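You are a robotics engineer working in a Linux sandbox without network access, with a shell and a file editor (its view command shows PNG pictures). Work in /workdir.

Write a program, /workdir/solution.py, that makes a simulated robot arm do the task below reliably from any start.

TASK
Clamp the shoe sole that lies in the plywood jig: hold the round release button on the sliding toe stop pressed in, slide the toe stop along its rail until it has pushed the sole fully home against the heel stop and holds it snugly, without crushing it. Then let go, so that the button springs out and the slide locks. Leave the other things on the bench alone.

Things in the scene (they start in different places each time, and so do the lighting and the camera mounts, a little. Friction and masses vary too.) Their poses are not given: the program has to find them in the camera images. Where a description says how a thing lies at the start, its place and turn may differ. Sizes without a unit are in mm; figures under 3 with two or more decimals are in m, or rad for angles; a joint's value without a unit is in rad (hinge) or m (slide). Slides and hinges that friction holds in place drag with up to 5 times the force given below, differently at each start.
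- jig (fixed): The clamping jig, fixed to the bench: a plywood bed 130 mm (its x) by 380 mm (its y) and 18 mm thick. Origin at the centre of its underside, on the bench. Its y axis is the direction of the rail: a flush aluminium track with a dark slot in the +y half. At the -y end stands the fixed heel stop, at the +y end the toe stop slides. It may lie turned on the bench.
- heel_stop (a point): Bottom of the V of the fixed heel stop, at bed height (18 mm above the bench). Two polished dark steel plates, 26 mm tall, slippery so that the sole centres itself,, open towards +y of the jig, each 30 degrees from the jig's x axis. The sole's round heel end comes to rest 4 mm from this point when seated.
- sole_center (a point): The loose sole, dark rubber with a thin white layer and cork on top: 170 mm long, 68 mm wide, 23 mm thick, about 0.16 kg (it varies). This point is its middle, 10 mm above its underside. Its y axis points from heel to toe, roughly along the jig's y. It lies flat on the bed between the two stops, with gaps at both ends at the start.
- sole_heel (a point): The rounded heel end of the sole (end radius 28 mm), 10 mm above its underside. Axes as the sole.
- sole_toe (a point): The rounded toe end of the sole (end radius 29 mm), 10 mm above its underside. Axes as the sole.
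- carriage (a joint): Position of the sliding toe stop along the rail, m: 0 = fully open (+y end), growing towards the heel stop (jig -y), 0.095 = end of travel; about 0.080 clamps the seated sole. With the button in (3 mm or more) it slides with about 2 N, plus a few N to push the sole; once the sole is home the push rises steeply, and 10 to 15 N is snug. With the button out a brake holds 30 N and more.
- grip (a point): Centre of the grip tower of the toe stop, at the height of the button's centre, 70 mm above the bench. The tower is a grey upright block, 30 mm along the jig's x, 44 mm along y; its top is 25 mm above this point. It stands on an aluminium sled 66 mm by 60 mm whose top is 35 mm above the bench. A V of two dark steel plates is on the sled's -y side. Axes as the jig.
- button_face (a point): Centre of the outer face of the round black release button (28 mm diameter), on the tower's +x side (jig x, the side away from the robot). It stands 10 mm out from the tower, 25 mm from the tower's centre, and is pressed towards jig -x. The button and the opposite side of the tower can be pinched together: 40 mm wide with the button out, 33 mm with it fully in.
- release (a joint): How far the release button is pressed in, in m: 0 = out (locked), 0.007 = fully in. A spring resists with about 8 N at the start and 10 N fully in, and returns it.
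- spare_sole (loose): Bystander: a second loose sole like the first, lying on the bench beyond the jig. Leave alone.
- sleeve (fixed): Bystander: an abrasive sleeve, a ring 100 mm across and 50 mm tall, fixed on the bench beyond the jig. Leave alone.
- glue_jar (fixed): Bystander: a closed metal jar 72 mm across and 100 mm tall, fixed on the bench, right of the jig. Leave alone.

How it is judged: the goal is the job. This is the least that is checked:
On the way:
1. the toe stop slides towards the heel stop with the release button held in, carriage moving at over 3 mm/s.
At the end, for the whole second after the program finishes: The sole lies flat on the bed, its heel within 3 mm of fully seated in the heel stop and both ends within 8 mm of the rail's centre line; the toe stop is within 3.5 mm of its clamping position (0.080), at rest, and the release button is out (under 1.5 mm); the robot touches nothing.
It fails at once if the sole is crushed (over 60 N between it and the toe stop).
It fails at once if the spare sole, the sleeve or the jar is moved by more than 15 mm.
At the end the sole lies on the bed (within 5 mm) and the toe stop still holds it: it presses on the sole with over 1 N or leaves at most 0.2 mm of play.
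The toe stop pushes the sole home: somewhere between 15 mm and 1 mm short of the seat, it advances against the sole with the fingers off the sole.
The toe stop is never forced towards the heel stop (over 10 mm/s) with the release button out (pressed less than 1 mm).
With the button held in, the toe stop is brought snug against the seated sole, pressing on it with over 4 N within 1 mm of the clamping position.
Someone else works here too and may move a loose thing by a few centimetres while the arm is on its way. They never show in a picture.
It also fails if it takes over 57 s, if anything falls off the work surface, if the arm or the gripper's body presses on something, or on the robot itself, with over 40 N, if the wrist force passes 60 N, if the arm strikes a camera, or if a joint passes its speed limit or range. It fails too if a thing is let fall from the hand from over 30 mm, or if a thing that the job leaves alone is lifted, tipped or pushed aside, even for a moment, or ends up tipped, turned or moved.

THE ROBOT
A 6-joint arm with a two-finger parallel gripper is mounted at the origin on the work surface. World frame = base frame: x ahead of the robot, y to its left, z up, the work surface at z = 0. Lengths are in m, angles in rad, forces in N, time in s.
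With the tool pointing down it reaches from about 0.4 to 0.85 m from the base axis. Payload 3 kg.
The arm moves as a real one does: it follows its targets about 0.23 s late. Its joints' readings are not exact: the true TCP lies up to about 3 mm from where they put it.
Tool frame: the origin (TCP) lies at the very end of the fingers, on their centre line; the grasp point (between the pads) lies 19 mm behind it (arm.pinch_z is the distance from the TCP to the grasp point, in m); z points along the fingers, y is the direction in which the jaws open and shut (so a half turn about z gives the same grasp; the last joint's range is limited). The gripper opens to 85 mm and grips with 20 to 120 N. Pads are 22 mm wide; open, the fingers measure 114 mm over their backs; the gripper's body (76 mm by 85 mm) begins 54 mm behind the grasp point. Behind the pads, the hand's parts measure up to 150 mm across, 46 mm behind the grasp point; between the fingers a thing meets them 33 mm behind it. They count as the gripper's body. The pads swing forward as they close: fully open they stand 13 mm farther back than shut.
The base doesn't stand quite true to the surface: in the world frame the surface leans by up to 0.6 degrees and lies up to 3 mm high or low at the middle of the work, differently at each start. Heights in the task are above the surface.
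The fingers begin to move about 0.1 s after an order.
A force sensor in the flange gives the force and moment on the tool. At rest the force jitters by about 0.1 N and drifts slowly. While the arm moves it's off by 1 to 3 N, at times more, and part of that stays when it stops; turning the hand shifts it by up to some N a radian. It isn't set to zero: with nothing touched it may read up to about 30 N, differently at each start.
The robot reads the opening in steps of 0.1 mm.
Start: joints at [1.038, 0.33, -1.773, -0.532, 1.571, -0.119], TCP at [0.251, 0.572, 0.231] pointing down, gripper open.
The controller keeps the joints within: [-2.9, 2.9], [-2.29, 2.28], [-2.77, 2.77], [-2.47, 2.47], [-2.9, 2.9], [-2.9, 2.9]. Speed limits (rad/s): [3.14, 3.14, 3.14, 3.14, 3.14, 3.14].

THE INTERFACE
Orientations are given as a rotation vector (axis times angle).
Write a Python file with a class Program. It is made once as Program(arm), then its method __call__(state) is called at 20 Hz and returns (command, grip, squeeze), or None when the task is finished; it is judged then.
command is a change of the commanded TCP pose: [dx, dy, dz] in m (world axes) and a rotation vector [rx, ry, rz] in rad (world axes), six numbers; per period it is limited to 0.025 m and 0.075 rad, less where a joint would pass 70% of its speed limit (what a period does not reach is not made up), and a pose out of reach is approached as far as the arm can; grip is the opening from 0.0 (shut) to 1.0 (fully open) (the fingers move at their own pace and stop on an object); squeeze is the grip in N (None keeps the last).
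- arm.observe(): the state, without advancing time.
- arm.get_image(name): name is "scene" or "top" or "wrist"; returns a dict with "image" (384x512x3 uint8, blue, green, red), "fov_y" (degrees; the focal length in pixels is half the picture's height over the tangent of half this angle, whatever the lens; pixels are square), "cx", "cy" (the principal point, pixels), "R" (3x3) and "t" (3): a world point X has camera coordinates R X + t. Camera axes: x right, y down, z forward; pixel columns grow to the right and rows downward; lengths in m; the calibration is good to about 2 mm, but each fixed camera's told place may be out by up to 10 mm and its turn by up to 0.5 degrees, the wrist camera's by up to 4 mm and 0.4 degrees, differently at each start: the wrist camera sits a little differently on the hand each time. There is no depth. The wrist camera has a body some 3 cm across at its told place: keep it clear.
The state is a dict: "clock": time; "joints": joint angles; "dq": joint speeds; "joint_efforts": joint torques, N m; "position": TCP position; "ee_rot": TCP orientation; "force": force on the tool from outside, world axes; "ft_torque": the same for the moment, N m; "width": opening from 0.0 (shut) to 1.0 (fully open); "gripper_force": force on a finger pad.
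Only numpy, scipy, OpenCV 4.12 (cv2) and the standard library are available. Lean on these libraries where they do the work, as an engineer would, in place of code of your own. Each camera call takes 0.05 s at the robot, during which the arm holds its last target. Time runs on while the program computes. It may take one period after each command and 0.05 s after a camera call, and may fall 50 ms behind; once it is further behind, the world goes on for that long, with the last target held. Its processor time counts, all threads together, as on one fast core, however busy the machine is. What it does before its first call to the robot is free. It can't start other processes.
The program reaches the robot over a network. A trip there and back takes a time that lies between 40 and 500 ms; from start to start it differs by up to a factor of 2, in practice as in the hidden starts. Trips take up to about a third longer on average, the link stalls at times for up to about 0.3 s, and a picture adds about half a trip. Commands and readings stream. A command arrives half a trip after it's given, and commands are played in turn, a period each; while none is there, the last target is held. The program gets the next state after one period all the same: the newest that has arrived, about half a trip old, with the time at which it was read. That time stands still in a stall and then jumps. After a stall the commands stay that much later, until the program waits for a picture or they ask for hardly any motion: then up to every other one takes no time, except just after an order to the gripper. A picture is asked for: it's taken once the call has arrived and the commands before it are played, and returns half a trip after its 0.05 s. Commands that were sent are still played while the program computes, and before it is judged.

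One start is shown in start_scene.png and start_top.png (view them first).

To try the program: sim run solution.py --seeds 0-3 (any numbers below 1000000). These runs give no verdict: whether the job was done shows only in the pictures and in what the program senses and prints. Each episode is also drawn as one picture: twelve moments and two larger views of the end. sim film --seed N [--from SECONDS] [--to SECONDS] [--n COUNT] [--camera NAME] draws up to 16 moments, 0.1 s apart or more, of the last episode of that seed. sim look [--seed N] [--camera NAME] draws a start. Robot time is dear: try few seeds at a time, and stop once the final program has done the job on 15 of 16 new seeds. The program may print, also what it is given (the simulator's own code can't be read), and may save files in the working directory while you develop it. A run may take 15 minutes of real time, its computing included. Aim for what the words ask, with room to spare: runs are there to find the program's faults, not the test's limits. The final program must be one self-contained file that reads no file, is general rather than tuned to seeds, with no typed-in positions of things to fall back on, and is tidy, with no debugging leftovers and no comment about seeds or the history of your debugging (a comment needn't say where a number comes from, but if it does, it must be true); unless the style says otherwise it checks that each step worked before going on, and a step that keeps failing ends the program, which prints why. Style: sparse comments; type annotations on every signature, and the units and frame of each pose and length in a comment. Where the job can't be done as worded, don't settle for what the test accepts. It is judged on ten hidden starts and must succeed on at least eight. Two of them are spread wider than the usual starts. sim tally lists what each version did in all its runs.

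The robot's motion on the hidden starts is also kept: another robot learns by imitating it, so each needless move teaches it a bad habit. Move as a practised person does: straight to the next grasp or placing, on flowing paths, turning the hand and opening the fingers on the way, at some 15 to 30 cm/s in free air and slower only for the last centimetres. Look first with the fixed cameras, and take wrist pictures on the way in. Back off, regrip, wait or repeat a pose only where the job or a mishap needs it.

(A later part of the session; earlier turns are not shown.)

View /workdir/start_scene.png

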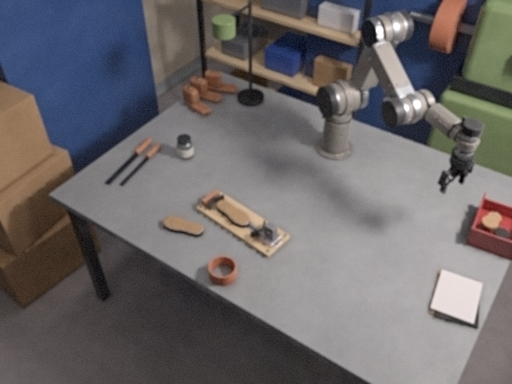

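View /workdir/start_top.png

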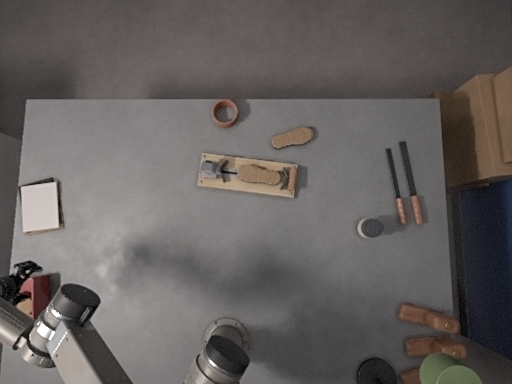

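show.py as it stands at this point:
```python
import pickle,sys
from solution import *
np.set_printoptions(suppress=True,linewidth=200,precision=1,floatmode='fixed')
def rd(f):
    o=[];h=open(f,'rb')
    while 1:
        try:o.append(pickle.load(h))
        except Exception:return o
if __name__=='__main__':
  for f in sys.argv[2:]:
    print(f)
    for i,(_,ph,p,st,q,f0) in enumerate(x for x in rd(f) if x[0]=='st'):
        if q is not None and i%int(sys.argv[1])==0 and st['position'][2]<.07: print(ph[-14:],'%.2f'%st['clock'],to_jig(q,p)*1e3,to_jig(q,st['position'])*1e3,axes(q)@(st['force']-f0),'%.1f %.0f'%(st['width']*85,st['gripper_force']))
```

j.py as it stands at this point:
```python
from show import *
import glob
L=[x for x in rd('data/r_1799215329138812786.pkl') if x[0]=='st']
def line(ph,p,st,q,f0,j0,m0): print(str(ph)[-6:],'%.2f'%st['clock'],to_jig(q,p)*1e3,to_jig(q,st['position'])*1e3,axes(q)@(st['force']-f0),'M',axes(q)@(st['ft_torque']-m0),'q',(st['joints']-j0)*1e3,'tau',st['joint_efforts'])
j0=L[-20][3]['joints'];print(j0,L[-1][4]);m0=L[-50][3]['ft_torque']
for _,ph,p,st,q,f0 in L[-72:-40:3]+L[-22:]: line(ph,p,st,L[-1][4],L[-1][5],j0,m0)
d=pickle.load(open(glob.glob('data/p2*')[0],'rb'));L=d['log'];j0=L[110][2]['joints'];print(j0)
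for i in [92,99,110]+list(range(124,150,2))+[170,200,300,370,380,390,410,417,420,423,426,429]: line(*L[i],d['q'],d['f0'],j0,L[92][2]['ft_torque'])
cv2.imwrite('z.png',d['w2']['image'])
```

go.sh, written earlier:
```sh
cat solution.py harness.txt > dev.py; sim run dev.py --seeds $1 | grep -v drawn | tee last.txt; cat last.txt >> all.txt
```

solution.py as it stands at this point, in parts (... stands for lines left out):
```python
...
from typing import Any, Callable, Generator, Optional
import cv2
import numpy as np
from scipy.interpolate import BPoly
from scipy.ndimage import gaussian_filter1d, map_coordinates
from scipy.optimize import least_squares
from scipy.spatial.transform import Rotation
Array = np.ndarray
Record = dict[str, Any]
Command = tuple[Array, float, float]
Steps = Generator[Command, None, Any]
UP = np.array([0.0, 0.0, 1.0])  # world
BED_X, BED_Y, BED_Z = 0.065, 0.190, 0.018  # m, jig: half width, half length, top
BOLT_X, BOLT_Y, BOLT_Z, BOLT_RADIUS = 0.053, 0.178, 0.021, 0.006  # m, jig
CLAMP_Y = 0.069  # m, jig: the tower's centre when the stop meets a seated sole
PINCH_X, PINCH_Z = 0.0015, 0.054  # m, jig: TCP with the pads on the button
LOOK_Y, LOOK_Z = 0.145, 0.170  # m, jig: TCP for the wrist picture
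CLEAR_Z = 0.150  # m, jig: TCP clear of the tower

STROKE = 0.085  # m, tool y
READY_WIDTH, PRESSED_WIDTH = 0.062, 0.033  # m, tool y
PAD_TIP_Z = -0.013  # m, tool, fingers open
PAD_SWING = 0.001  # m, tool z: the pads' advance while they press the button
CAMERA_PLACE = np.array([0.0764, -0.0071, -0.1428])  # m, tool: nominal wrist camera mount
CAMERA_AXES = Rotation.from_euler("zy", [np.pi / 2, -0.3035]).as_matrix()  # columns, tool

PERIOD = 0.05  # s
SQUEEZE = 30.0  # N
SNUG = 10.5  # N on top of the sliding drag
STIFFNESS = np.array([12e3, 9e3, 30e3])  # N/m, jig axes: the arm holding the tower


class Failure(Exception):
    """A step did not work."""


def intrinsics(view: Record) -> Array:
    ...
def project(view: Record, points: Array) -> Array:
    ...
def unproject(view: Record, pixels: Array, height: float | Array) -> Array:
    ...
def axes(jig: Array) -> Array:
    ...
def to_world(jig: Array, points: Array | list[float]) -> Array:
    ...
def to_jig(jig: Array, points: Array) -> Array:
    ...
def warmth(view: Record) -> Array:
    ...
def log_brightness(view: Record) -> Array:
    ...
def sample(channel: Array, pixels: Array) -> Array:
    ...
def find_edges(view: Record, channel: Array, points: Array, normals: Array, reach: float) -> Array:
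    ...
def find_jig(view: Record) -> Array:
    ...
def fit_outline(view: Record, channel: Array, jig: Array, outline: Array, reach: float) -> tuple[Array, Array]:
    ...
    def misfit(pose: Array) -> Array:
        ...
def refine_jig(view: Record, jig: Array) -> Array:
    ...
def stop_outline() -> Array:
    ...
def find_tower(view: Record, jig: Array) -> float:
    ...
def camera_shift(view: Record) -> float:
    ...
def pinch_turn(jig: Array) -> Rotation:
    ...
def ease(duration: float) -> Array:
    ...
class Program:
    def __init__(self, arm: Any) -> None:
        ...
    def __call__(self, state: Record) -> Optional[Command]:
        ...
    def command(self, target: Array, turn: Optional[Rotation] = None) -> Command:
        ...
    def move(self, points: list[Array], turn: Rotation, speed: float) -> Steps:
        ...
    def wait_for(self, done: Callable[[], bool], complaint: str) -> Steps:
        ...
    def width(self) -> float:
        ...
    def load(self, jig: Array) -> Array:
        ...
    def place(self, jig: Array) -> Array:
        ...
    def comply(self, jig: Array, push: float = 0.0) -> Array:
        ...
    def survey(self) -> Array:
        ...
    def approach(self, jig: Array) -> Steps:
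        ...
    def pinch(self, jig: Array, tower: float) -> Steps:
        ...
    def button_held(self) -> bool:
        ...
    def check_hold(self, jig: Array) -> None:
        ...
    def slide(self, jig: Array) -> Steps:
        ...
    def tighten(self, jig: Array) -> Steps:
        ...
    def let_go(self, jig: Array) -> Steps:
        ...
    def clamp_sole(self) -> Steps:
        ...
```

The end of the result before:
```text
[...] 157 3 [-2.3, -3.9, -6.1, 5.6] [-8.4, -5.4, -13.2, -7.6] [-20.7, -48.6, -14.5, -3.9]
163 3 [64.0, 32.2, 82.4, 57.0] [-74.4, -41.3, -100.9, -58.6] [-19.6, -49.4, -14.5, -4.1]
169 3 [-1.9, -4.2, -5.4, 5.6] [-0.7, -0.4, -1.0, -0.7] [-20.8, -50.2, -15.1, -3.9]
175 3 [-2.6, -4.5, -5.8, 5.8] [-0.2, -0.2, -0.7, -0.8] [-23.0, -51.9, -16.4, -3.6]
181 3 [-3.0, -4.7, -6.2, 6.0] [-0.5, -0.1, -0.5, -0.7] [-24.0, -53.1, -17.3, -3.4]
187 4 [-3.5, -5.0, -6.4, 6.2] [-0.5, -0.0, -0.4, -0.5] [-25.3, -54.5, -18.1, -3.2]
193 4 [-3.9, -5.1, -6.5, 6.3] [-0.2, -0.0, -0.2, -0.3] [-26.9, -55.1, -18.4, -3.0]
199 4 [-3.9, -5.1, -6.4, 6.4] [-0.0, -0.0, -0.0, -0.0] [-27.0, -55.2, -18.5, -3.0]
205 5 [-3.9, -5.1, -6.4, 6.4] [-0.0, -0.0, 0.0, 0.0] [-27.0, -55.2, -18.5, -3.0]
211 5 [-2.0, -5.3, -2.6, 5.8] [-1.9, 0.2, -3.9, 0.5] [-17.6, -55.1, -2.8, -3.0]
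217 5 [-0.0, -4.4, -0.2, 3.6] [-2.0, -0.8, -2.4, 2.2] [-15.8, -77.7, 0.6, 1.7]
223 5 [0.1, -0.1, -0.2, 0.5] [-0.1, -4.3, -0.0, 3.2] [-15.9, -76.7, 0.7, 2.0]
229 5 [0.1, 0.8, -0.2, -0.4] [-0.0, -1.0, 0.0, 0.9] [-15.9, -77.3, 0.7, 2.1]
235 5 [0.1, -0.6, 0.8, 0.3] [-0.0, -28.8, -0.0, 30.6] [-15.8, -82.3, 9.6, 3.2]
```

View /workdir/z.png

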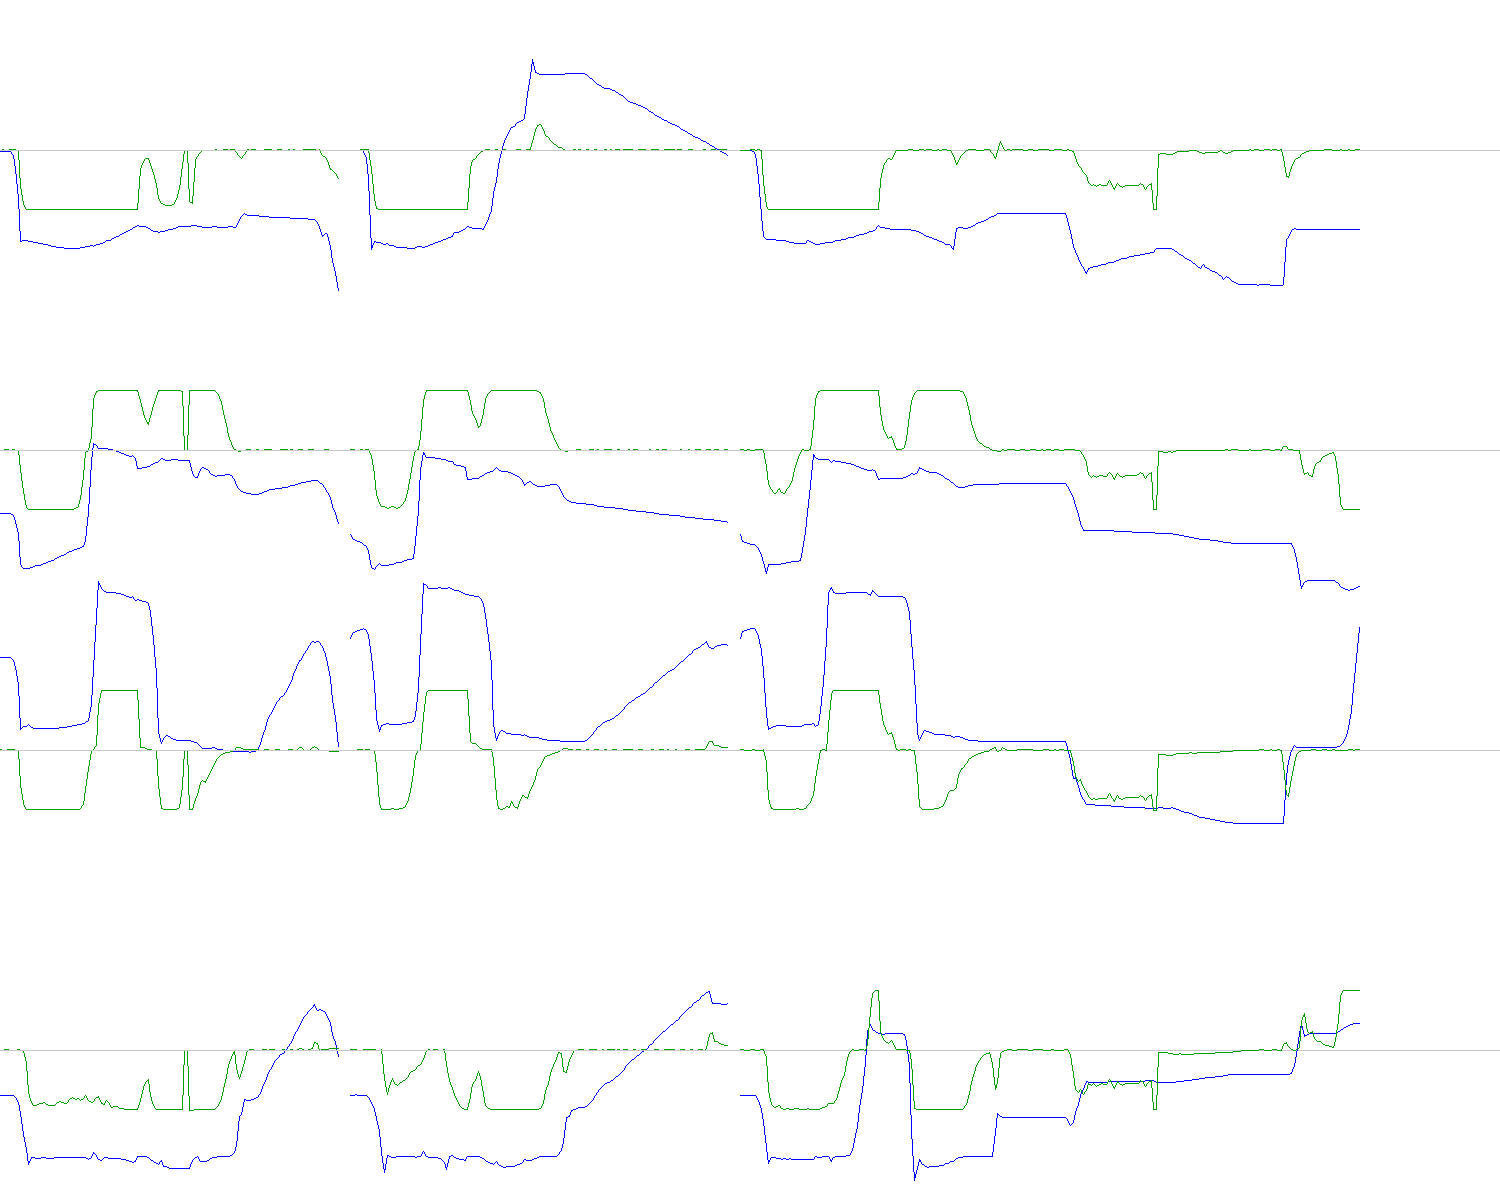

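```bash
cd /workdir; python3 - <<'E'
s=open('solution.py').read()
s=s[:s.index('class Program')]
s=s.replace('''PAD_SWING = 0.001  # m, tool z: the pads' advance while they press the button
''','').replace('''STIFFNESS = np.array([12e3, 9e3, 30e3])  # N/m, jig axes: the arm holding the tower
''','''SIDE_LOAD = 6.0  # N across the rail that is left uncorrected
''').replace('''PERIOD = 0.05''','''SHOULDER_Z = 0.2755  # m, world
UPPER_ARM, FOREARM, HAND = 0.362, 0.315, 0.227  # m, along each link
SERVO_STIFFNESS = np.array([3400.0, 5700.0, 3450.0, 1580.0, 350.0])  # N m/rad, joints 1 to 5
JOINT_FRICTION = np.array([15.0, 28.0, 16.0, 7.6])  # N m, joints 1 to 4

PERIOD = 0.05''')
s+='''def jacobian(state: Record) -> Array:
    # TCP shift (m, world) and turn (rad, world) per radian of joints 1 to 5.
    base, lift, bend = state["joints"][:3]
    tcp, out = state["position"], np.array([np.cos(base), np.sin(base), 0])
    side = np.cross(UP, out)
    shoulder = SHOULDER_Z * UP
    elbow = shoulder + UPPER_ARM * (np.sin(lift) * out + np.cos(lift) * UP)
    wrist = elbow + FOREARM * (np.sin(lift - bend) * out + np.cos(lift - bend) * UP)
    hinges = np.array([UP, side, -side, side, out])
    pivots = np.array([shoulder, shoulder, elbow, wrist, tcp + HAND * UP])
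    return np.vstack([np.cross(hinges, tcp - pivots).T, hinges.T])


def joint_senses(state: Record, heading: Array) -> Array:
    # Which way (-1 to 1) joints 1 to 4 turn as the upright hand follows a unit heading (world).
    full = jacobian(state)
    rates = np.linalg.solve(np.vstack([full[:3, :4], [0, 1, -1, 1]]), np.r_[heading, 0])  # rad/m
    return rates


class Program:
    def __init__(self, arm: Any) -> None:
        cv2.setNumThreads(1)
        cv2.cvtColor(np.zeros((2, 2, 3), np.uint8), cv2.COLOR_BGR2LAB)  # builds OpenCV's tables
        self.arm = arm
        self.state = arm.observe()
        self.targets = [np.array(self.state["position"])]  # m, world: wanted TCP, per period
        self.turn = Rotation.from_rotvec(self.state["ee_rot"])  # wanted tool turn, world
        self.preload = np.zeros(6)  # m and rad, world: commanded pose less wanted pose
        self.opening = STROKE  # m, tool y
        self.lag = 0  # periods from a command to the reading that shows it
        self.unloaded = np.zeros(3)  # N, world: force reading with nothing touched
        self.neutral = np.array(self.state["joint_efforts"][:4])  # N m: torques less friction
        self.drag = 4.0  # N, jig y: push that keeps the stop and the sole sliding
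        self.steps = self.clamp_sole()

    def __call__(self, state: Record) -> Optional[Command]:
        turned = (state["joints"] - self.state["joints"])[:4]  # rad
        self.state = state
        if self.width() > 0.05:
            neutral = state["joint_efforts"][:4] - JOINT_FRICTION * np.sign(turned)
            self.neutral = np.where(np.abs(turned) > 0.0003, neutral, self.neutral)
        try:
            return next(self.steps, None)
        except Failure as failure:
            print(f"Giving up: {failure}.")
            return None

    def width(self) -> float:
        return self.state["width"] * STROKE  # m, tool y

    def load(self, jig: Array) -> Array:
        return axes(jig) @ (self.state["force"] - self.unloaded)  # N, jig axes

    def button_held(self) -> bool:
        return abs(self.width() - PRESSED_WIDTH) < 0.003 and self.state["gripper_force"] > SQUEEZE / 2

    def check_hold(self, jig: Array) -> None:
        if not self.button_held():
            raise Failure("the button slipped from the pinch")
        if self.load(jig)[1] > 35 or np.linalg.norm(self.load(jig)) > 50:
            raise Failure("the toe stop is jammed")

    def command(self, target: Array, turn: Optional[Rotation] = None,
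                preload: Optional[Array] = None) -> Command:
        # One period's step to a TCP pose (m, world) plus a preload (m and rad, world).
        turn = self.turn if turn is None else turn
        preload = self.preload if preload is None else preload
        step = np.r_[target - self.targets[-1], (turn * self.turn.inv()).as_rotvec()] + preload - self.preload
        self.targets.append(target)
        self.turn, self.preload = turn, preload
        return step, self.opening / STROKE, SQUEEZE

    def move(self, points: list[Array], turn: Rotation, speed: float) -> Steps:
        # Bezier path with these control points (m, world) at a mean speed (m/s).
        path = BPoly(np.array([self.targets[-1], *points])[:, None], [0, 1])(np.linspace(0, 1, 100))
        arc = np.r_[0, np.linalg.norm(np.diff(path, axis=0), axis=1).cumsum()]  # m, along the path
        start, swing = self.turn, (turn * self.turn.inv()).as_rotvec()
        for share in ease(max(arc[-1] / speed, np.linalg.norm(swing) / 0.8, 0.4)):
            target = np.array([np.interp(share * arc[-1], arc, axis) for axis in path.T])
            yield self.command(target, Rotation.from_rotvec(share * swing) * start)

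    def wait_for(self, done: Callable[[], bool], complaint: str) -> Steps:
        for _ in range(60):
            if done():
                return
            yield self.command(self.targets[-1])
        raise Failure(complaint)

    def give(self, jig: Array, push: Optional[float] = None) -> Array:
        # TCP shift (m, world) that sheds side load and, if given, sets the push (N, jig y).
        load = self.load(jig)
        excess = (load - np.clip(load, -SIDE_LOAD, SIDE_LOAD)) / 2
        excess[1] = 0 if push is None else load[1] - push
        lever = jacobian(self.state)[:3]
        return lever @ (excess @ axes(jig) @ lever / SERVO_STIFFNESS)

    def survey(self) -> Array:
        for camera in ("top", "scene", "top"):
            try:
                return find_jig(self.arm.get_image(camera))
            except Failure as failure:
                print(f"{camera} camera: {failure}.")
        raise Failure("no fixed camera shows the jig")

    def approach(self, jig: Array) -> Steps:
        # Goes to the viewpoint over the bed's open end, and times the lag on the way.
        goal = to_world(jig, [0, LOOK_Y, LOOK_Z])  # m, world
        lags = []
        for command in self.move([goal + 0.07 * UP, goal], pinch_turn(jig), 0.22):
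            lags.append(np.linalg.norm(self.targets[::-1] - self.state["position"], axis=1).argmin())
            yield command
        self.lag = int(np.median(lags[len(lags) // 2:]))

    def pinch(self, jig: Array, tower: float) -> Steps:
        # tower: m, jig y.
        goal = to_world(jig, [PINCH_X, tower, PINCH_Z])  # m, world
        self.opening, self.unloaded = READY_WIDTH, self.state["force"]
        for command in self.move([goal + 0.08 * UP, goal + 0.06 * UP, goal], pinch_turn(jig), 0.11):
            if np.linalg.norm(self.load(jig)) > 15:
                raise Failure("the hand met something on the way down")
            yield command
        yield from self.wait_for(lambda: np.linalg.norm(self.state["position"] - goal) < 0.004,
                                 "the hand did not reach the tower")
        self.opening, self.unloaded = 0.0, self.state["force"]
        yield from self.wait_for(self.button_held, "the pinch did not press the button in")

    def slide(self, jig: Array) -> Steps:
        # Tied to the rail, a joint that has to reverse sticks and the rail takes the strain.
        # The preload winds each servo up against its friction in the way the joint must turn.
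        along, efforts = axes(jig)[1], self.state["joint_efforts"][:4]
        start = self.targets[-1]  # m, world
        travel = to_jig(jig, start)[1] - CLAMP_Y  # m, jig -y
        pose = {key: np.array(self.state[key]) for key in ("joints", "position")}
        trims = [np.zeros(3)] * (self.lag + 1)  # m, world
        done = 0.0
        for count, share in enumerate(ease(0.6 + abs(travel) / 0.04), 1):
            self.check_hold(jig)
            rates = joint_senses(pose, -along)
            pose["joints"][:4] += rates * (share - done) * travel
            pose["position"] -= along * (share - done) * travel
            done = share
            needed = self.neutral + JOINT_FRICTION * np.clip(rates / 0.04, -1, 1)  # N m
            preload = jacobian(pose)[:, :4] @ ((needed - efforts) / SERVO_STIFFNESS[:4])
            preload[5] = 0
            if count > self.lag + 4:
                trims.append(0.7 * trims[-1] + 0.3 * (trims[-1 - self.lag] + self.give(jig)))
            yield self.command(start - share * travel * along + trims[-1], preload=min(count / 3, 1) * preload)

    def tighten(self, jig: Array) -> Steps:
        drags, steady = [], 0
        for _ in range(200):
            self.check_hold(jig)
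            push = self.load(jig)[1]  # N, jig y
            short = to_jig(jig, self.state["position"])[1] - CLAMP_Y  # m, jig y
            if short > 0.003:
                drags.append(push)
                self.drag = np.clip(np.median(drags), 2, 15)
            if short < -0.005:
                raise Failure("the toe stop met no sole at the seat")
            steady = steady + 1 if -2 < push - self.drag - SNUG < 5 else 0
            if steady >= 4:
                if short > 0.004:
                    raise Failure("the sole stopped short of the seat")
                return
            # A reading answers the target of one lag ago, so that is the one corrected.
            target = self.targets[-1 - self.lag] + self.give(jig, self.drag + SNUG)  # m, world
            if len(drags) and (target - self.targets[-1]) @ axes(jig)[1] > 0 and push < self.drag + SNUG:
                target = self.targets[-1]
            yield self.command(0.75 * self.targets[-1] + 0.25 * target)
        raise Failure("the push did not settle")

    def let_go(self, jig: Array) -> Steps:
        self.opening = READY_WIDTH
        here = np.array(self.state["position"])  # m, world
        yield self.command(self.targets[-1])
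        yield self.command(here, preload=np.zeros(6))
        yield from self.wait_for(lambda: self.width() > 0.045, "the fingers did not open")
        yield from self.move([np.r_[here[:2], jig[2] + CLEAR_Z]], self.turn, 0.14)

    def clamp_sole(self) -> Steps:
        jig = self.survey()
        yield from self.approach(jig)
        view = self.arm.get_image("wrist")
        seen = refine_jig(view, jig)
        tower = find_tower(view, seen)
        jig = seen - np.r_[camera_shift(view) * axes(seen)[0], 0]
        yield from self.pinch(jig, tower)
        yield from self.slide(jig)
        yield from self.tighten(jig)
        yield from self.let_go(jig)
        print(tower, camera_shift(view), self.lag, self.drag)
        print(find_tower(self.arm.get_image("wrist"), seen))
'''
open('solution.py','w').write(s)
E
sh go.sh 4; python3 show.py 3 $(grep -o '/workdir/data/r_.*pkl' last.txt);sh go.sh 1; python3 show.py 3 $(grep -o '/workdir/data/r_.*pkl' last.txt)
```

```text
seed 4: ran (11.6 s)
  peaks (forces smoothed over 0.04 s; joint_speed as a share of its limit): {'wrist_N': 27.28, 'joint_speed': 0.21}
  printed:
    /workdir/data/r_1799216119502653106.pkl
    0.12779999999999947 -0.0006249999999999945 9 6.462209550449406
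    Giving up: the toe stop is not in the wrist picture.
1 run
/workdir/data/r_1799216119502653106.pkl
pinch/wait_for 4.54 [  1.5 127.8  54.0] [  2.3 128.3  64.2] [-0.1  0.7 -1.1] 62.0 0
pinch/wait_for 4.69 [  1.5 127.8  54.0] [  1.8 128.2  57.6] [0.0 0.0 0.0] 62.0 0
pinch/wait_for 4.85 [  1.5 127.8  54.0] [  1.8 128.1  55.4] [-0.1 -0.0  1.1] 62.0 0
pinch/wait_for 4.99 [  1.5 127.8  54.0] [  1.7 128.1  54.9] [-0.1  0.4  0.6] 58.5 0
pinch/wait_for 5.15 [  1.5 127.8  54.0] [  2.7 128.1  55.7] [ 9.6  1.2 11.2] 35.3 5
slide 5.29 [  1.5 126.9  54.0] [  2.8 128.1  55.8] [ 2.9 -1.6 21.8] 32.4 34
slide 5.44 [  1.5 124.4  54.0] [  2.8 128.1  55.8] [ 2.8 -1.6 21.6] 32.4 34
slide 5.59 [  1.5 120.5  54.0] [  2.8 128.1  55.9] [-0.4 -3.2 16.1] 32.4 33
slide 5.74 [  1.5 115.6  54.0] [  2.8 127.9  55.9] [3.4 5.6 4.4] 32.4 32
slide 5.90 [  1.5 109.9  54.0] [  2.8 124.9  56.0] [ 5.3  5.4 -1.0] 32.4 31
slide 6.04 [  1.5 103.8  54.0] [  2.8 121.1  56.0] [ 5.9  6.3 -3.0] 32.4 31
slide 6.20 [ 1.5 97.3 54.0] [  2.7 116.0  56.0] [ 5.2  6.3 -1.9] 32.4 31
slide 6.35 [ 1.5 90.9 54.0] [  2.7 110.4  56.0] [ 3.5  4.4 -1.1] 32.4 31
slide 6.50 [ 1.5 84.9 54.0] [  2.7 104.3  56.0] [ 2.7  5.7 -0.2] 32.4 32
slide 6.64 [ 1.5 79.4 54.0] [ 2.6 98.3 56.0] [1.7 5.1 0.5] 32.4 32
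slide 6.79 [ 1.5 74.8 54.0] [ 2.6 92.1 56.1] [0.1 5.6 1.2] 32.4 32
slide 6.94 [ 1.5 71.4 54.0] [ 2.6 86.2 56.1] [-0.5  5.9  2.9] 32.4 32
slide 7.09 [ 1.5 69.4 54.0] [ 2.5 81.0 56.1] [-0.7  5.7  2.6] 32.4 32
tighten 7.25 [ 1.5 69.0 54.0] [ 2.5 76.4 56.1] [-1.3  6.5  3.3] 32.4 32
tighten 7.39 [ 1.5 69.0 54.0] [ 2.5 73.4 56.1] [-1.7  6.4  3.5] 32.4 32
tighten 7.54 [ 1.8 68.4 53.8] [ 2.5 71.6 56.1] [-2.3  5.9  3.4] 32.4 32
tighten 7.69 [ 1.9 67.3 53.7] [ 2.5 71.0 56.1] [-2.4  5.9  3.3] 32.4 32
tighten 7.85 [ 2.0 66.9 53.7] [ 2.5 70.7 56.1] [-6.1  6.5  7.0] 32.4 33
tighten 8.00 [ 2.0 66.8 53.7] [ 2.6 70.4 56.1] [-9.5  7.8 10.9] 32.4 34
tighten 8.14 [ 2.2 66.3 53.7] [ 2.6 70.0 56.0] [-13.0   7.4  16.4] 32.4 35
tighten 8.29 [ 2.3 65.8 53.8] [ 2.6 69.9 56.0] [-15.7   7.8  19.4] 32.4 35
tighten 8.45 [ 2.4 65.5 53.8] [ 2.6 69.8 56.0] [-16.8   9.3  20.3] 32.4 36
tighten 8.60 [ 2.4 65.5 53.8] [ 2.6 69.7 56.1] [-10.9  12.8   9.4] 32.4 34
tighten 8.75 [ 2.4 65.5 53.8] [ 2.6 69.7 56.1] [-9.5 15.1  7.7] 32.4 34
let_go 8.89 [ 2.3 65.5 53.8] [ 2.5 69.7 56.1] [-9.2 15.3  7.2] 32.4 34
et_go/wait_for 9.03 [ 2.5 69.7 56.1] [ 2.5 69.7 56.1] [-8.3 15.7  7.0] 32.4 34
et_go/wait_for 9.20 [ 2.5 69.7 56.1] [ 2.7 69.1 56.1] [ 8.2  4.4 -5.2] 37.2 4
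let_go/move 9.34 [ 2.5 69.7 62.1] [ 2.9 68.5 56.0] [-0.4  0.1  0.8] 57.9 0
let_go/move 9.49 [ 2.5 69.7 87.1] [ 1.3 67.4 54.2] [-0.1  0.4  0.9] 62.0 0
let_go/move 9.63 [  2.5  69.7 119.0] [ 1.3 67.0 54.7] [ 0.7  0.4 -0.2] 62.0 0
let_go/move 9.79 [  2.5  69.7 144.0] [ 2.5 67.7 68.1] [ 0.5 -0.8 -0.2] 62.0 0
seed 1: ran (11.06 s)
  peaks (forces smoothed over 0.04 s; joint_speed as a share of its limit): {'wrist_N': 47.29, 'joint_speed': 0.36}
  printed:
    /workdir/data/r_1799216129161723651.pkl
    0.13559999999999942 -0.0031249999999999967 9 7.744619947040494
    Giving up: the toe stop is not in the wrist picture.
1 run
/workdir/data/r_1799216129161723651.pkl
pinch/wait_for 4.02 [  1.5 135.6  54.0] [  2.1 135.5  69.9] [-0.4  0.1 -1.1] 62.0 0
pinch/wait_for 4.17 [  1.5 135.6  54.0] [  1.8 135.3  59.2] [-0.2 -0.5 -0.6] 62.0 0
pinch/wait_for 4.33 [  1.5 135.6  54.0] [  1.8 135.6  55.9] [-0.5  0.8  0.7] 62.0 0
pinch/wait_for 4.47 [  1.5 135.6  54.0] [  1.8 135.6  55.0] [-0.7  0.3  0.4] 62.0 0
pinch/wait_for 4.62 [  1.5 135.6  54.0] [  2.0 135.6  54.9] [10.7 -0.2  7.3] 49.0 4
slide 4.77 [  1.5 135.5  54.0] [  3.3 135.7  56.1] [27.4 -0.9  2.5] 32.3 35
slide 4.92 [  1.5 134.1  54.0] [  3.3 135.7  56.1] [27.2 -1.2  2.7] 32.3 35
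slide 5.08 [  1.5 131.3  54.0] [  3.3 135.7  56.1] [27.2 -1.2  2.7] 32.3 35
slide 5.22 [  1.5 127.2  54.0] [  3.3 135.7  56.1] [27.2  1.3  3.0] 32.3 35
slide 5.38 [  1.5 122.1  54.0] [  3.5 135.1  56.1] [10.0  7.4  1.1] 32.3 36
slide 5.53 [  1.6 116.3  54.1] [  3.5 132.5  56.2] [ 8.1  7.6 -5.2] 32.3 35
slide 5.67 [  1.5 110.0  54.0] [  3.5 128.7  56.2] [ 6.4  8.4 -3.1] 32.3 35
slide 5.83 [  1.5 103.4  54.0] [  3.5 123.9  56.2] [ 5.7  7.6 -4.5] 32.3 35
slide 5.97 [ 1.5 96.8 54.0] [  3.5 118.2  56.1] [2.2 8.2 0.5] 32.3 36
slide 6.12 [ 1.6 90.3 54.0] [  3.4 112.0  56.1] [0.9 8.4 4.7] 32.3 37
slide 6.27 [ 1.5 84.3 54.0] [  3.4 105.9  56.1] [-1.3  8.4  5.6] 32.3 37
slide 6.42 [ 1.5 79.0 54.0] [ 3.4 99.0 56.1] [-1.0  8.6  6.5] 32.3 37
slide 6.58 [ 1.6 74.6 54.1] [ 3.4 92.5 56.0] [-2.4  8.5  7.2] 32.3 37
slide 6.72 [ 1.6 71.3 54.1] [ 3.3 86.5 56.0] [-3.2  7.2  8.0] 32.3 37
slide 6.88 [ 1.6 69.4 54.1] [ 3.3 81.2 56.0] [-3.4  8.2  8.2] 32.3 37
tighten 7.03 [ 1.6 69.0 54.1] [ 3.3 76.6 56.0] [-4.1  7.7  8.6] 32.3 37
tighten 7.17 [ 1.6 69.0 54.1] [ 3.3 73.2 56.0] [-4.9  8.2  8.0] 32.3 37
tighten 7.33 [ 1.6 68.5 54.3] [ 3.2 71.2 56.0] [-5.0  7.8  8.4] 32.3 37
tighten 7.47 [ 1.6 67.6 54.5] [ 3.2 70.4 56.0] [-5.2  8.2  8.4] 32.3 37
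tighten 7.62 [ 1.6 67.2 54.5] [ 3.2 70.1 56.0] [-5.0  8.9  8.3] 32.3 37
tighten 7.78 [ 1.6 67.0 54.6] [ 3.2 69.6 56.0] [-4.0  8.3 10.4] 32.3 37
tighten 7.92 [ 1.7 66.8 54.8] [ 3.2 69.2 56.0] [-4.9 13.6 13.8] 32.3 37
tighten 8.07 [ 1.8 66.7 55.0] [ 3.2 69.1 55.9] [-7.2 15.7 18.9] 32.3 38
tighten 8.22 [ 2.0 66.6 55.1] [ 3.3 69.1 55.9] [-10.3  17.9  24.7] 32.3 39
et_go/wait_for 8.38 [ 3.3 69.1 55.9] [ 3.3 69.1 55.9] [-14.4  19.7  31.3] 32.3 40
et_go/wait_for 8.53 [ 3.3 69.1 55.9] [ 3.4 69.0 55.8] [-18.9  21.1  38.4] 32.3 41
let_go/move 8.68 [ 3.3 69.1 57.5] [ 3.1 68.9 55.3] [ 6.5  0.4 -5.8] 45.5 3
let_go/move 8.82 [ 3.3 69.1 77.1] [ 2.2 69.2 54.4] [-0.5  0.4  0.9] 61.9 0
let_go/move 8.97 [  3.3  69.1 108.4] [ 1.4 68.8 53.9] [-0.3  0.6  0.2] 62.0 0
let_go/move 9.12 [  3.3  69.1 137.3] [ 2.2 68.2 59.9] [-0.6  0.5  0.1] 62.0 0
```

```bash
cd /workdir; cat > j.py <<'E'
from show import *
for f in sys.argv[1:]:
  L=[x for x in rd(f) if x[0]=='st'];n=[i for i,x in enumerate(L) if x[1]=='slide'];m=[i for i,x in enumerate(L) if x[1]=='tighten']
  j0=L[m[-1]][3]['joints'];print(np.round(j0,3).tolist())
  for i in list(range(n[0]-12,n[-1],4))+list(range(m[0],m[-1]+12,2)):
    _,ph,p,st,q,f0=L[i]
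    J=jacobian(st);e=np.linalg.solve(np.vstack([J[:3,:4],[0,1,-1,1]]),np.r_[L[i-9][2]-st['position'],0])
    print(ph[-5:],'%.2f'%st['clock'],axes(q)@(st['force']-f0),'M',axes(q)@(st['ft_torque']-L[n[0]-12][3]['ft_torque']),'q',(st['joints']-j0)*1e3,'e',e*1e3,'tau',st['joint_efforts'])
E
python3 j.py data/r_1799216119502653106.pkl data/r_1799216129161723651.pkl
python3 -c "
from show import *
cv2.imwrite('z.png',cv2.resize(np.hstack([[x for x in rd(f) if x[0]=='img'][-1][2]['image'][:,120:400] for f in ('data/r_1799216119502653106.pkl','data/r_1799216129161723651.pkl')]),None,fx=2,fy=2))"
```

View /workdir/z.png

```text
[-0.021, 0.649, -2.052, -1.137, 1.58, -1.305]
t_for 4.59 [-0.1  0.5 -0.7] M [0.0 0.0 0.0] q [96.0 19.5 92.8 77.9 -7.5 99.3] e [ -0.3  17.8  -3.2 -21.1] tau [-15.4 -15.0   0.5 -13.5   1.4  -1.3]
t_for 4.79 [ 0.3 -0.6  1.3] M [-0.0 -0.0 -0.0] q [96.0 33.0 91.7 63.9 -7.5 98.7] e [-0.3  4.4 -1.5 -5.9] tau [-15.4 -14.8  -0.0 -13.3   1.3  -1.3]
t_for 4.99 [-0.1  0.4  0.6] M [ 0.0 -0.0 -0.0] q [96.1 35.5 91.5 61.1 -7.5 98.6] e [-0.3  1.8 -1.2 -3.1] tau [-15.4 -14.4  -0.2 -13.3   1.3  -1.3]
slide 5.20 [ 2.9 -1.6 22.0] M [-0.3 -0.0 -0.1] q [95.5 35.6 91.6 56.9 -7.6 98.6] e [ 0.3  2.9 -4.8 -7.7] tau [-13.5 -12.7  -0.4  -7.6   1.2  -1.3]
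slide 5.40 [ 2.9 -1.5 21.5] M [-0.3 -0.1 -0.1] q [95.5 35.6 91.6 56.9 -7.6 98.7] e [ 0.3  2.9 -4.8 -7.7] tau [-13.6 -12.5  -0.4  -7.8   1.2  -1.3]
slide 5.59 [-0.4 -3.2 16.1] M [-0.7  0.6 -0.1] q [95.5 35.7 91.5 56.5 -7.6 98.6] e [ 0.3  3.0 -4.9 -7.9] tau [-17.9 -51.2  -2.5  -9.7   1.2  -1.6]
slide 5.79 [4.3 5.5 1.6] M [ 0.9 -0.5 -0.2] q [93.2 34.8 88.9 54.2 -5.5 95.2] e [-0.6  2.9 -5.7 -8.6] tau [-17.1 -71.8  -3.6 -12.1   0.5  -1.5]
slide 6.00 [ 5.8  5.7 -2.8] M [ 0.9 -0.7 -0.2] q [85.9 31.4 81.0 49.8 -5.6 88.1] e [ 0.1  3.5 -4.7 -8.2] tau [-16.9 -74.1  -2.8 -12.8   0.5  -1.5]
slide 6.20 [ 5.2  6.3 -1.9] M [ 0.9 -0.5 -0.2] q [76.1 27.2 70.6 43.6 -5.5 78.3] e [ 0.1  3.6 -4.6 -8.2] tau [-17.3 -73.9  -2.6 -13.0   0.5  -1.6]
slide 6.39 [ 3.5  5.2 -0.9] M [ 0.9 -0.3 -0.2] q [64.7 22.6 58.8 36.5 -5.5 66.8] e [-0.6  3.5 -5.1 -8.6] tau [-17.7 -73.2  -2.5 -13.0   0.5  -1.6]
slide 6.59 [1.6 5.6 0.5] M [ 0.9  0.1 -0.2] q [51.7 17.5 45.8 28.7 -5.5 53.7] e [-0.9  3.6 -5.2 -8.8] tau [-18.2 -72.4  -2.3 -13.1   0.5  -1.6]
slide 6.79 [0.1 5.6 1.2] M [ 0.9  0.4 -0.2] q [38.5 12.5 33.1 21.0 -5.5 40.4] e [-1.3  3.6 -5.4 -9.0] tau [-18.5 -71.5  -2.2 -13.1   0.5  -1.6]
slide 7.00 [-0.0  5.7  2.1] M [ 1.0  0.5 -0.2] q [25.6  7.9 21.2 13.7 -5.2 27.4] e [-1.4  3.8 -5.2 -9.0] tau [-18.8 -70.9  -2.1 -13.1   0.4  -1.6]
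ghten 7.25 [-1.3  6.5  3.3] M [ 0.9  0.7 -0.2] q [13.0  3.6 10.1  7.0 -5.0 14.8] e [-2.1  3.7 -5.6 -9.3] tau [-18.9 -70.1  -1.9 -13.1   0.3  -1.6]
ghten 7.35 [-1.8  6.6  3.5] M [ 1.0  0.8 -0.2] q [ 9.4  2.3  6.9  5.0 -5.0 11.1] e [-2.5  3.7 -5.8 -9.5] tau [-18.9 -69.8  -1.8 -13.1   0.4  -1.6]
ghten 7.45 [-2.4  5.7  3.4] M [ 0.9  0.9 -0.2] q [ 6.7  1.4  4.6  3.6 -5.0  8.4] e [-2.8  3.6 -6.0 -9.7] tau [-18.9 -69.6  -1.7 -13.0   0.3  -1.6]
ghten 7.54 [-2.3  5.9  3.4] M [ 0.9  0.9 -0.2] q [ 5.2  0.9  3.4  2.8 -5.0  6.9] e [-3.2  3.5 -6.4 -9.9] tau [-18.8 -69.5  -1.7 -13.0   0.3  -1.6]
ghten 7.64 [-2.7  6.2  3.3] M [ 0.9  0.9 -0.2] q [ 4.3  0.7  2.6  2.4 -5.0  6.0] e [-3.0  3.6 -6.2 -9.8] tau [-18.9 -69.5  -1.7 -13.1   0.3  -1.6]
ghten 7.75 [-3.5  6.2  4.1] M [ 0.9  1.1 -0.2] q [ 3.9  0.6  2.3  2.2 -4.9  5.6] e [-2.6  3.7 -5.9 -9.6] tau [-19.3 -68.9  -1.5 -13.1   0.3  -1.6]
ghten 7.85 [-6.1  6.5  7.0] M [ 0.9  1.7 -0.2] q [ 3.6  0.6  2.2  2.0 -4.9  5.1] e [-2.3  3.7 -5.8 -9.5] tau [-20.2 -67.8  -1.2 -13.1   0.3  -1.6]
ghten 7.94 [-8.5  6.6 10.0] M [ 0.9  2.1 -0.2] q [ 3.1  0.5  1.8  1.5 -4.3  4.4] e [-2.6  4.3 -5.2 -9.5] tau [-20.6 -67.6  -1.1 -12.9  -0.0  -1.6]
ghten 8.04 [-10.8   7.7  12.6] M [ 1.0  2.6 -0.2] q [ 2.4  0.5  1.4  0.9 -3.4  3.5] e [-3.5  4.3 -5.6 -9.9] tau [-21.7 -67.9  -1.1 -12.7  -0.2  -1.6]
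ghten 8.14 [-13.0   7.4  16.4] M [ 1.0  3.1 -0.2] q [ 1.8  0.5  0.9  0.4 -3.1  2.8] e [ -4.2   4.2  -6.0 -10.2] tau [-22.3 -68.4  -1.1 -12.4  -0.4  -1.6]
ghten 8.24 [-14.7   7.8  18.5] M [ 1.0  3.4 -0.2] q [ 1.4  0.5  0.7  0.1 -2.9  2.3] e [ -4.5   4.1  -6.2 -10.3] tau [-22.7 -68.7  -1.0 -12.3  -0.5  -1.7]
ghten 8.34 [-16.1   8.0  19.4] M [ 1.0  3.6 -0.3] q [ 1.2  0.5  0.6 -0.0 -2.6  2.0] e [ -4.6   4.0  -6.3 -10.3] tau [-23.2 -68.6  -1.0 -12.2  -0.6  -1.7]
ghten 8.45 [-16.8   9.3  20.3] M [ 1.2  3.8 -0.3] q [ 1.0  0.5  0.5 -0.1 -2.1  1.6] e [ -4.7   4.1  -6.1 -10.2] tau [-24.0 -67.7  -1.0 -12.2  -0.8  -1.7]
ghten 8.53 [-11.2  11.9  10.2] M [ 1.7  2.6 -0.3] q [ 0.7  0.2  0.3 -0.0 -1.5  1.2] e [ -5.1   4.4  -5.9 -10.3] tau [-24.3 -67.0  -0.4 -12.2  -1.0  -1.7]
ghten 8.65 [-10.3  13.7   9.0] M [ 2.0  2.5 -0.3] q [ 0.3  0.1  0.1 -0.0 -0.7  0.6] e [ -5.7   4.3  -6.0 -10.3] tau [-25.3 -67.4  -0.7 -12.3  -1.3  -1.7]
ghten 8.75 [-9.5 15.1  7.7] M [ 2.2  2.3 -0.4] q [ 0.1  0.0  0.0 -0.0 -0.2  0.2] e [ -6.3   4.2  -6.2 -10.3] tau [-25.9 -67.8  -0.8 -12.4  -1.4  -1.7]
ghten 8.84 [-9.0 15.2  7.2] M [ 2.3  2.2 -0.3] q [0.0 0.0 0.0 0.0 0.0 0.0] e [ -6.7   4.0  -6.3 -10.3] tau [-26.1 -68.1  -0.9 -12.4  -1.5  -1.7]
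et_go 8.93 [-8.7 15.5  7.0] M [ 2.3  2.1 -0.4] q [-0.0 -0.0 -0.0 -0.0  0.1 -0.1] e [ -6.7   4.0  -6.3 -10.3] tau [-26.2 -68.2  -0.9 -12.4  -1.5  -1.8]
t_for 9.03 [-8.3 15.7  7.0] M [ 2.4  2.1 -0.4] q [-0.1 -0.0 -0.0 -0.0  0.1 -0.1] e [ -6.7   4.0  -6.3 -10.3] tau [-26.3 -68.2  -1.0 -12.4  -1.6  -1.8]
t_for 9.15 [-8.4 16.2  7.4] M [ 2.4  2.1 -0.4] q [-0.1 -0.0 -0.0 -0.0  0.2 -0.2] e [ -6.7   4.0  -6.3 -10.3] tau [-26.3 -67.8  -1.3 -12.6  -1.6  -1.8]
t_for 9.25 [ 6.6  1.9 -6.4] M [ 0.2 -1.0 -0.0] q [-1.3  0.0 -0.1  0.0 -0.5 -1.4] e [ -5.3   4.0  -6.2 -10.2] tau [-11.3 -51.0   6.3  -5.7  -1.6  -0.6]
/move 9.34 [-0.4  0.1  0.8] M [0.0 0.0 0.0] q [-1.4  0.0 -0.1  0.0 -1.7 -1.4] e [ -4.8   4.1  -6.2 -10.4] tau [ -3.9 -50.5  14.9   4.0  -1.5   0.7]
[-0.029, 0.506, -2.464, -1.403, 1.578, -1.918]
t_for 4.17 [-0.2 -0.5 -0.6] M [0.0 0.0 0.0] q [142.0 -25.1 -24.4   5.2  -6.9 143.7] e [  0.4  19.8  -1.7 -21.5] tau [-15.4  -3.6  -5.7 -13.2   1.9  -1.3]
t_for 4.38 [-0.4  0.9  0.5] M [-0.0  0.0  0.0] q [142.0  -7.9 -25.3 -13.3  -5.6 143.6] e [-0.2  6.3 -1.1 -7.4] tau [-15.0  -2.5  -6.3 -13.3   1.5  -1.3]
t_for 4.56 [-0.4  0.5  0.1] M [ 0.0  0.0 -0.0] q [142.0  -4.9 -25.4 -16.5  -5.6 143.6] e [-0.2  3.3 -1.0 -4.3] tau [-14.7  -2.2  -6.4 -13.3   1.4  -1.3]
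slide 4.77 [27.4 -0.9  2.5] M [-0.3 -4.5 -0.1] q [141.9  -4.6 -25.2 -22.5  -4.0 143.6] e [ -1.0   8.3  -5.9 -14.2] tau [-14.5   0.3  -6.4  -5.2   0.8  -1.3]
slide 4.96 [27.0 -1.2  2.7] M [-0.4 -4.5 -0.1] q [141.9  -4.6 -25.2 -22.5  -4.0 143.6] e [ -1.0   8.3  -5.9 -14.2] tau [-14.5   0.6  -6.5  -5.5   0.8  -1.3]
slide 5.17 [27.2 -1.3  2.7] M [-0.3 -4.5 -0.1] q [141.9  -4.6 -25.2 -22.5  -4.0 143.6] e [ -1.0   8.3  -5.9 -14.2] tau [-17.5  -4.4   6.1  -3.0   0.8  -1.5]
slide 5.38 [10.0  7.4  1.1] M [ 1.2 -1.2 -0.2] q [139.4  -4.6 -24.8 -22.2  -1.3 140.3] e [ -3.0   8.3  -6.4 -14.7] tau [-19.6  -7.2  19.7   0.9  -0.2  -1.5]
slide 5.58 [ 8.0  7.5 -8.1] M [ 1.2 -0.8 -0.2] q [131.4  -4.6 -24.4 -22.1  -1.4 132.1] e [ -3.8   8.6  -6.4 -15.0] tau [-19.7  -2.9  23.8   2.7  -0.2  -1.5]
slide 5.78 [ 5.9  8.1 -3.9] M [ 1.2 -0.4 -0.2] q [119.0  -4.6 -23.0 -20.2  -1.4 119.6] e [ -4.5   8.4  -6.2 -14.6] tau [-19.8   0.2  23.7   1.3  -0.2  -1.6]
slide 5.97 [2.2 8.2 0.5] M [ 1.3  0.1 -0.1] q [103.3  -4.3 -21.2 -18.4  -1.4 104.0] e [ -5.1   8.0  -5.7 -13.8] tau [-19.8  -3.1  23.7   1.4  -0.2  -1.6]
slide 6.17 [-0.9  8.0  5.5] M [ 1.3  0.9 -0.2] q [ 85.6  -3.5 -19.0 -17.1  -1.4  86.3] e [ -5.4   8.0  -5.7 -13.7] tau [-19.6  -1.2  24.7   2.0  -0.2  -1.6]
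slide 6.38 [-2.1  8.1  5.9] M [ 1.2  1.1 -0.2] q [ 67.1  -2.8 -16.0 -14.6  -1.4  67.9] e [ -5.7   8.0  -5.4 -13.4] tau [-19.4  -1.3  25.2   1.9  -0.2  -1.6]
slide 6.58 [-2.4  8.5  7.2] M [ 1.3  1.3 -0.2] q [ 49.1  -2.2 -12.6 -11.7  -1.5  49.9] e [ -5.7   7.8  -5.0 -12.8] tau [-19.3  -1.2  25.6   1.9  -0.2  -1.6]
slide 6.78 [-3.3  8.4  8.2] M [ 1.3  1.5 -0.2] q [32.7 -1.4 -9.0 -8.9 -1.5 33.5] e [ -5.7   7.8  -4.9 -12.6] tau [-19.1  -1.0  25.9   1.9  -0.2  -1.5]
ghten 7.03 [-4.1  7.7  8.6] M [ 1.3  1.6 -0.2] q [16.2 -0.5 -4.9 -5.4 -1.5 17.0] e [ -5.5   7.5  -4.5 -12.0] tau [-18.8  -1.2  26.4   1.8  -0.2  -1.5]
ghten 7.11 [-4.7  8.5  8.5] M [ 1.3  1.7 -0.2] q [12.0 -0.4 -3.7 -4.3 -1.5 12.9] e [ -6.0   7.4  -4.2 -11.6] tau [-18.7  -1.3  26.5   1.7  -0.2  -1.6]
ghten 7.22 [-4.8  7.4  8.1] M [ 1.3  1.7 -0.2] q [ 7.5 -0.1 -2.5 -3.2 -1.5  8.4] e [ -5.1   7.3  -4.3 -11.6] tau [-18.5  -1.4  26.6   1.7  -0.2  -1.5]
ghten 7.33 [-5.0  7.8  8.4] M [ 1.3  1.7 -0.1] q [ 5.0 -0.0 -1.7 -2.5 -1.5  5.9] e [ -4.9   7.3  -4.3 -11.6] tau [-18.4  -1.5  26.6   1.6  -0.2  -1.5]
ghten 7.42 [-5.3  8.1  8.3] M [ 1.4  1.7 -0.2] q [ 3.8  0.0 -1.4 -2.2 -1.5  4.7] e [ -4.5   7.2  -4.4 -11.6] tau [-18.7  -1.4  26.7   1.6  -0.2  -1.5]
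ghten 7.53 [-5.4  8.6  8.2] M [ 1.4  1.7 -0.2] q [ 3.2  0.0 -1.2 -2.0 -1.5  4.1] e [ -3.9   7.2  -4.5 -11.7] tau [-18.7  -1.5  26.7   1.6  -0.2  -1.5]
ghten 7.62 [-5.0  8.9  8.3] M [ 1.4  1.6 -0.2] q [ 2.8  0.1 -1.1 -1.9 -1.5  3.7] e [ -3.5   7.1  -4.6 -11.7] tau [-18.9  -3.0  26.6   1.7  -0.2  -1.5]
ghten 7.72 [-4.1  8.3  9.6] M [ 1.4  1.6 -0.2] q [ 2.1  0.0 -0.8 -1.5 -1.5  3.0] e [ -3.2   6.6  -4.7 -11.3] tau [-18.9  -5.7  26.2   1.9  -0.2  -1.5]
ghten 7.82 [-4.2  8.2 10.9] M [ 1.4  1.6 -0.2] q [ 1.3  0.0 -0.5 -1.1 -1.5  2.1] e [ -3.6   6.0  -4.7 -10.7] tau [-18.8  -7.6  25.9   2.1  -0.2  -1.5]
ghten 7.92 [-4.9 13.6 13.8] M [ 2.4  1.7 -0.2] q [ 0.8  0.0 -0.3 -0.7 -1.3  1.4] e [ -4.4   5.5  -4.5 -10.0] tau [-21.4  -9.0  26.2   2.4  -0.2  -1.6]
ghten 8.03 [-6.6 14.8 17.0] M [ 2.6  2.1 -0.3] q [ 0.5  0.0 -0.2 -0.5 -0.9  0.8] e [-4.9  5.3 -4.4 -9.7] tau [-21.7 -10.0  26.5   2.6  -0.4  -1.6]
ghten 8.12 [-7.8 16.3 20.6] M [ 2.9  2.5 -0.3] q [ 0.2  0.0 -0.1 -0.3 -0.4  0.4] e [-5.3  5.1 -4.3 -9.4] tau [-22.6 -11.6  26.8   2.8  -0.6  -1.7]
ghten 8.22 [-10.3  17.9  24.7] M [ 3.2  2.9 -0.3] q [0.0 0.0 0.0 0.0 0.0 0.0] e [-5.6  4.7 -4.2 -8.9] tau [-23.1 -13.8  27.0   3.2  -0.7  -1.7]
et_go 8.32 [-12.6  19.2  28.9] M [ 3.4  3.4 -0.3] q [-0.1 -0.0  0.2  0.4  0.1 -0.2] e [-5.8  4.1 -4.1 -8.1] tau [-23.4 -16.2  27.3   3.6  -0.7  -1.7]
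t_for 8.42 [-15.5  20.1  33.4] M [ 3.5  3.9 -0.3] q [-0.1 -0.0  0.4  0.8  0.1 -0.3] e [-5.8  3.5 -3.8 -7.3] tau [-23.7 -18.4  27.5   3.9  -0.8  -1.7]
t_for 8.53 [-18.9  21.1  38.4] M [ 3.7  4.6 -0.3] q [-0.1 -0.0  0.7  1.3  0.1 -0.3] e [-5.9  2.9 -3.5 -6.4] tau [-23.8 -20.7  27.9   4.3  -0.7  -1.7]
t_for 8.62 [ 8.5  4.0 -5.2] M [ 0.6 -1.3  0.0] q [-0.4  0.1  1.5  2.7 -0.1 -1.3] e [-5.5  1.8 -3.3 -5.2] tau [-18.2 -24.4  21.2   2.1  -0.7  -1.1]
/move 8.72 [-0.3  0.8  0.6] M [ 0.0  0.0 -0.0] q [-0.4  0.1  1.5  4.6 -0.4 -1.4] e [-5.3  0.3 -1.9 -2.2] tau [ -8.6 -35.8  16.6   2.8  -1.0  -0.0]
```

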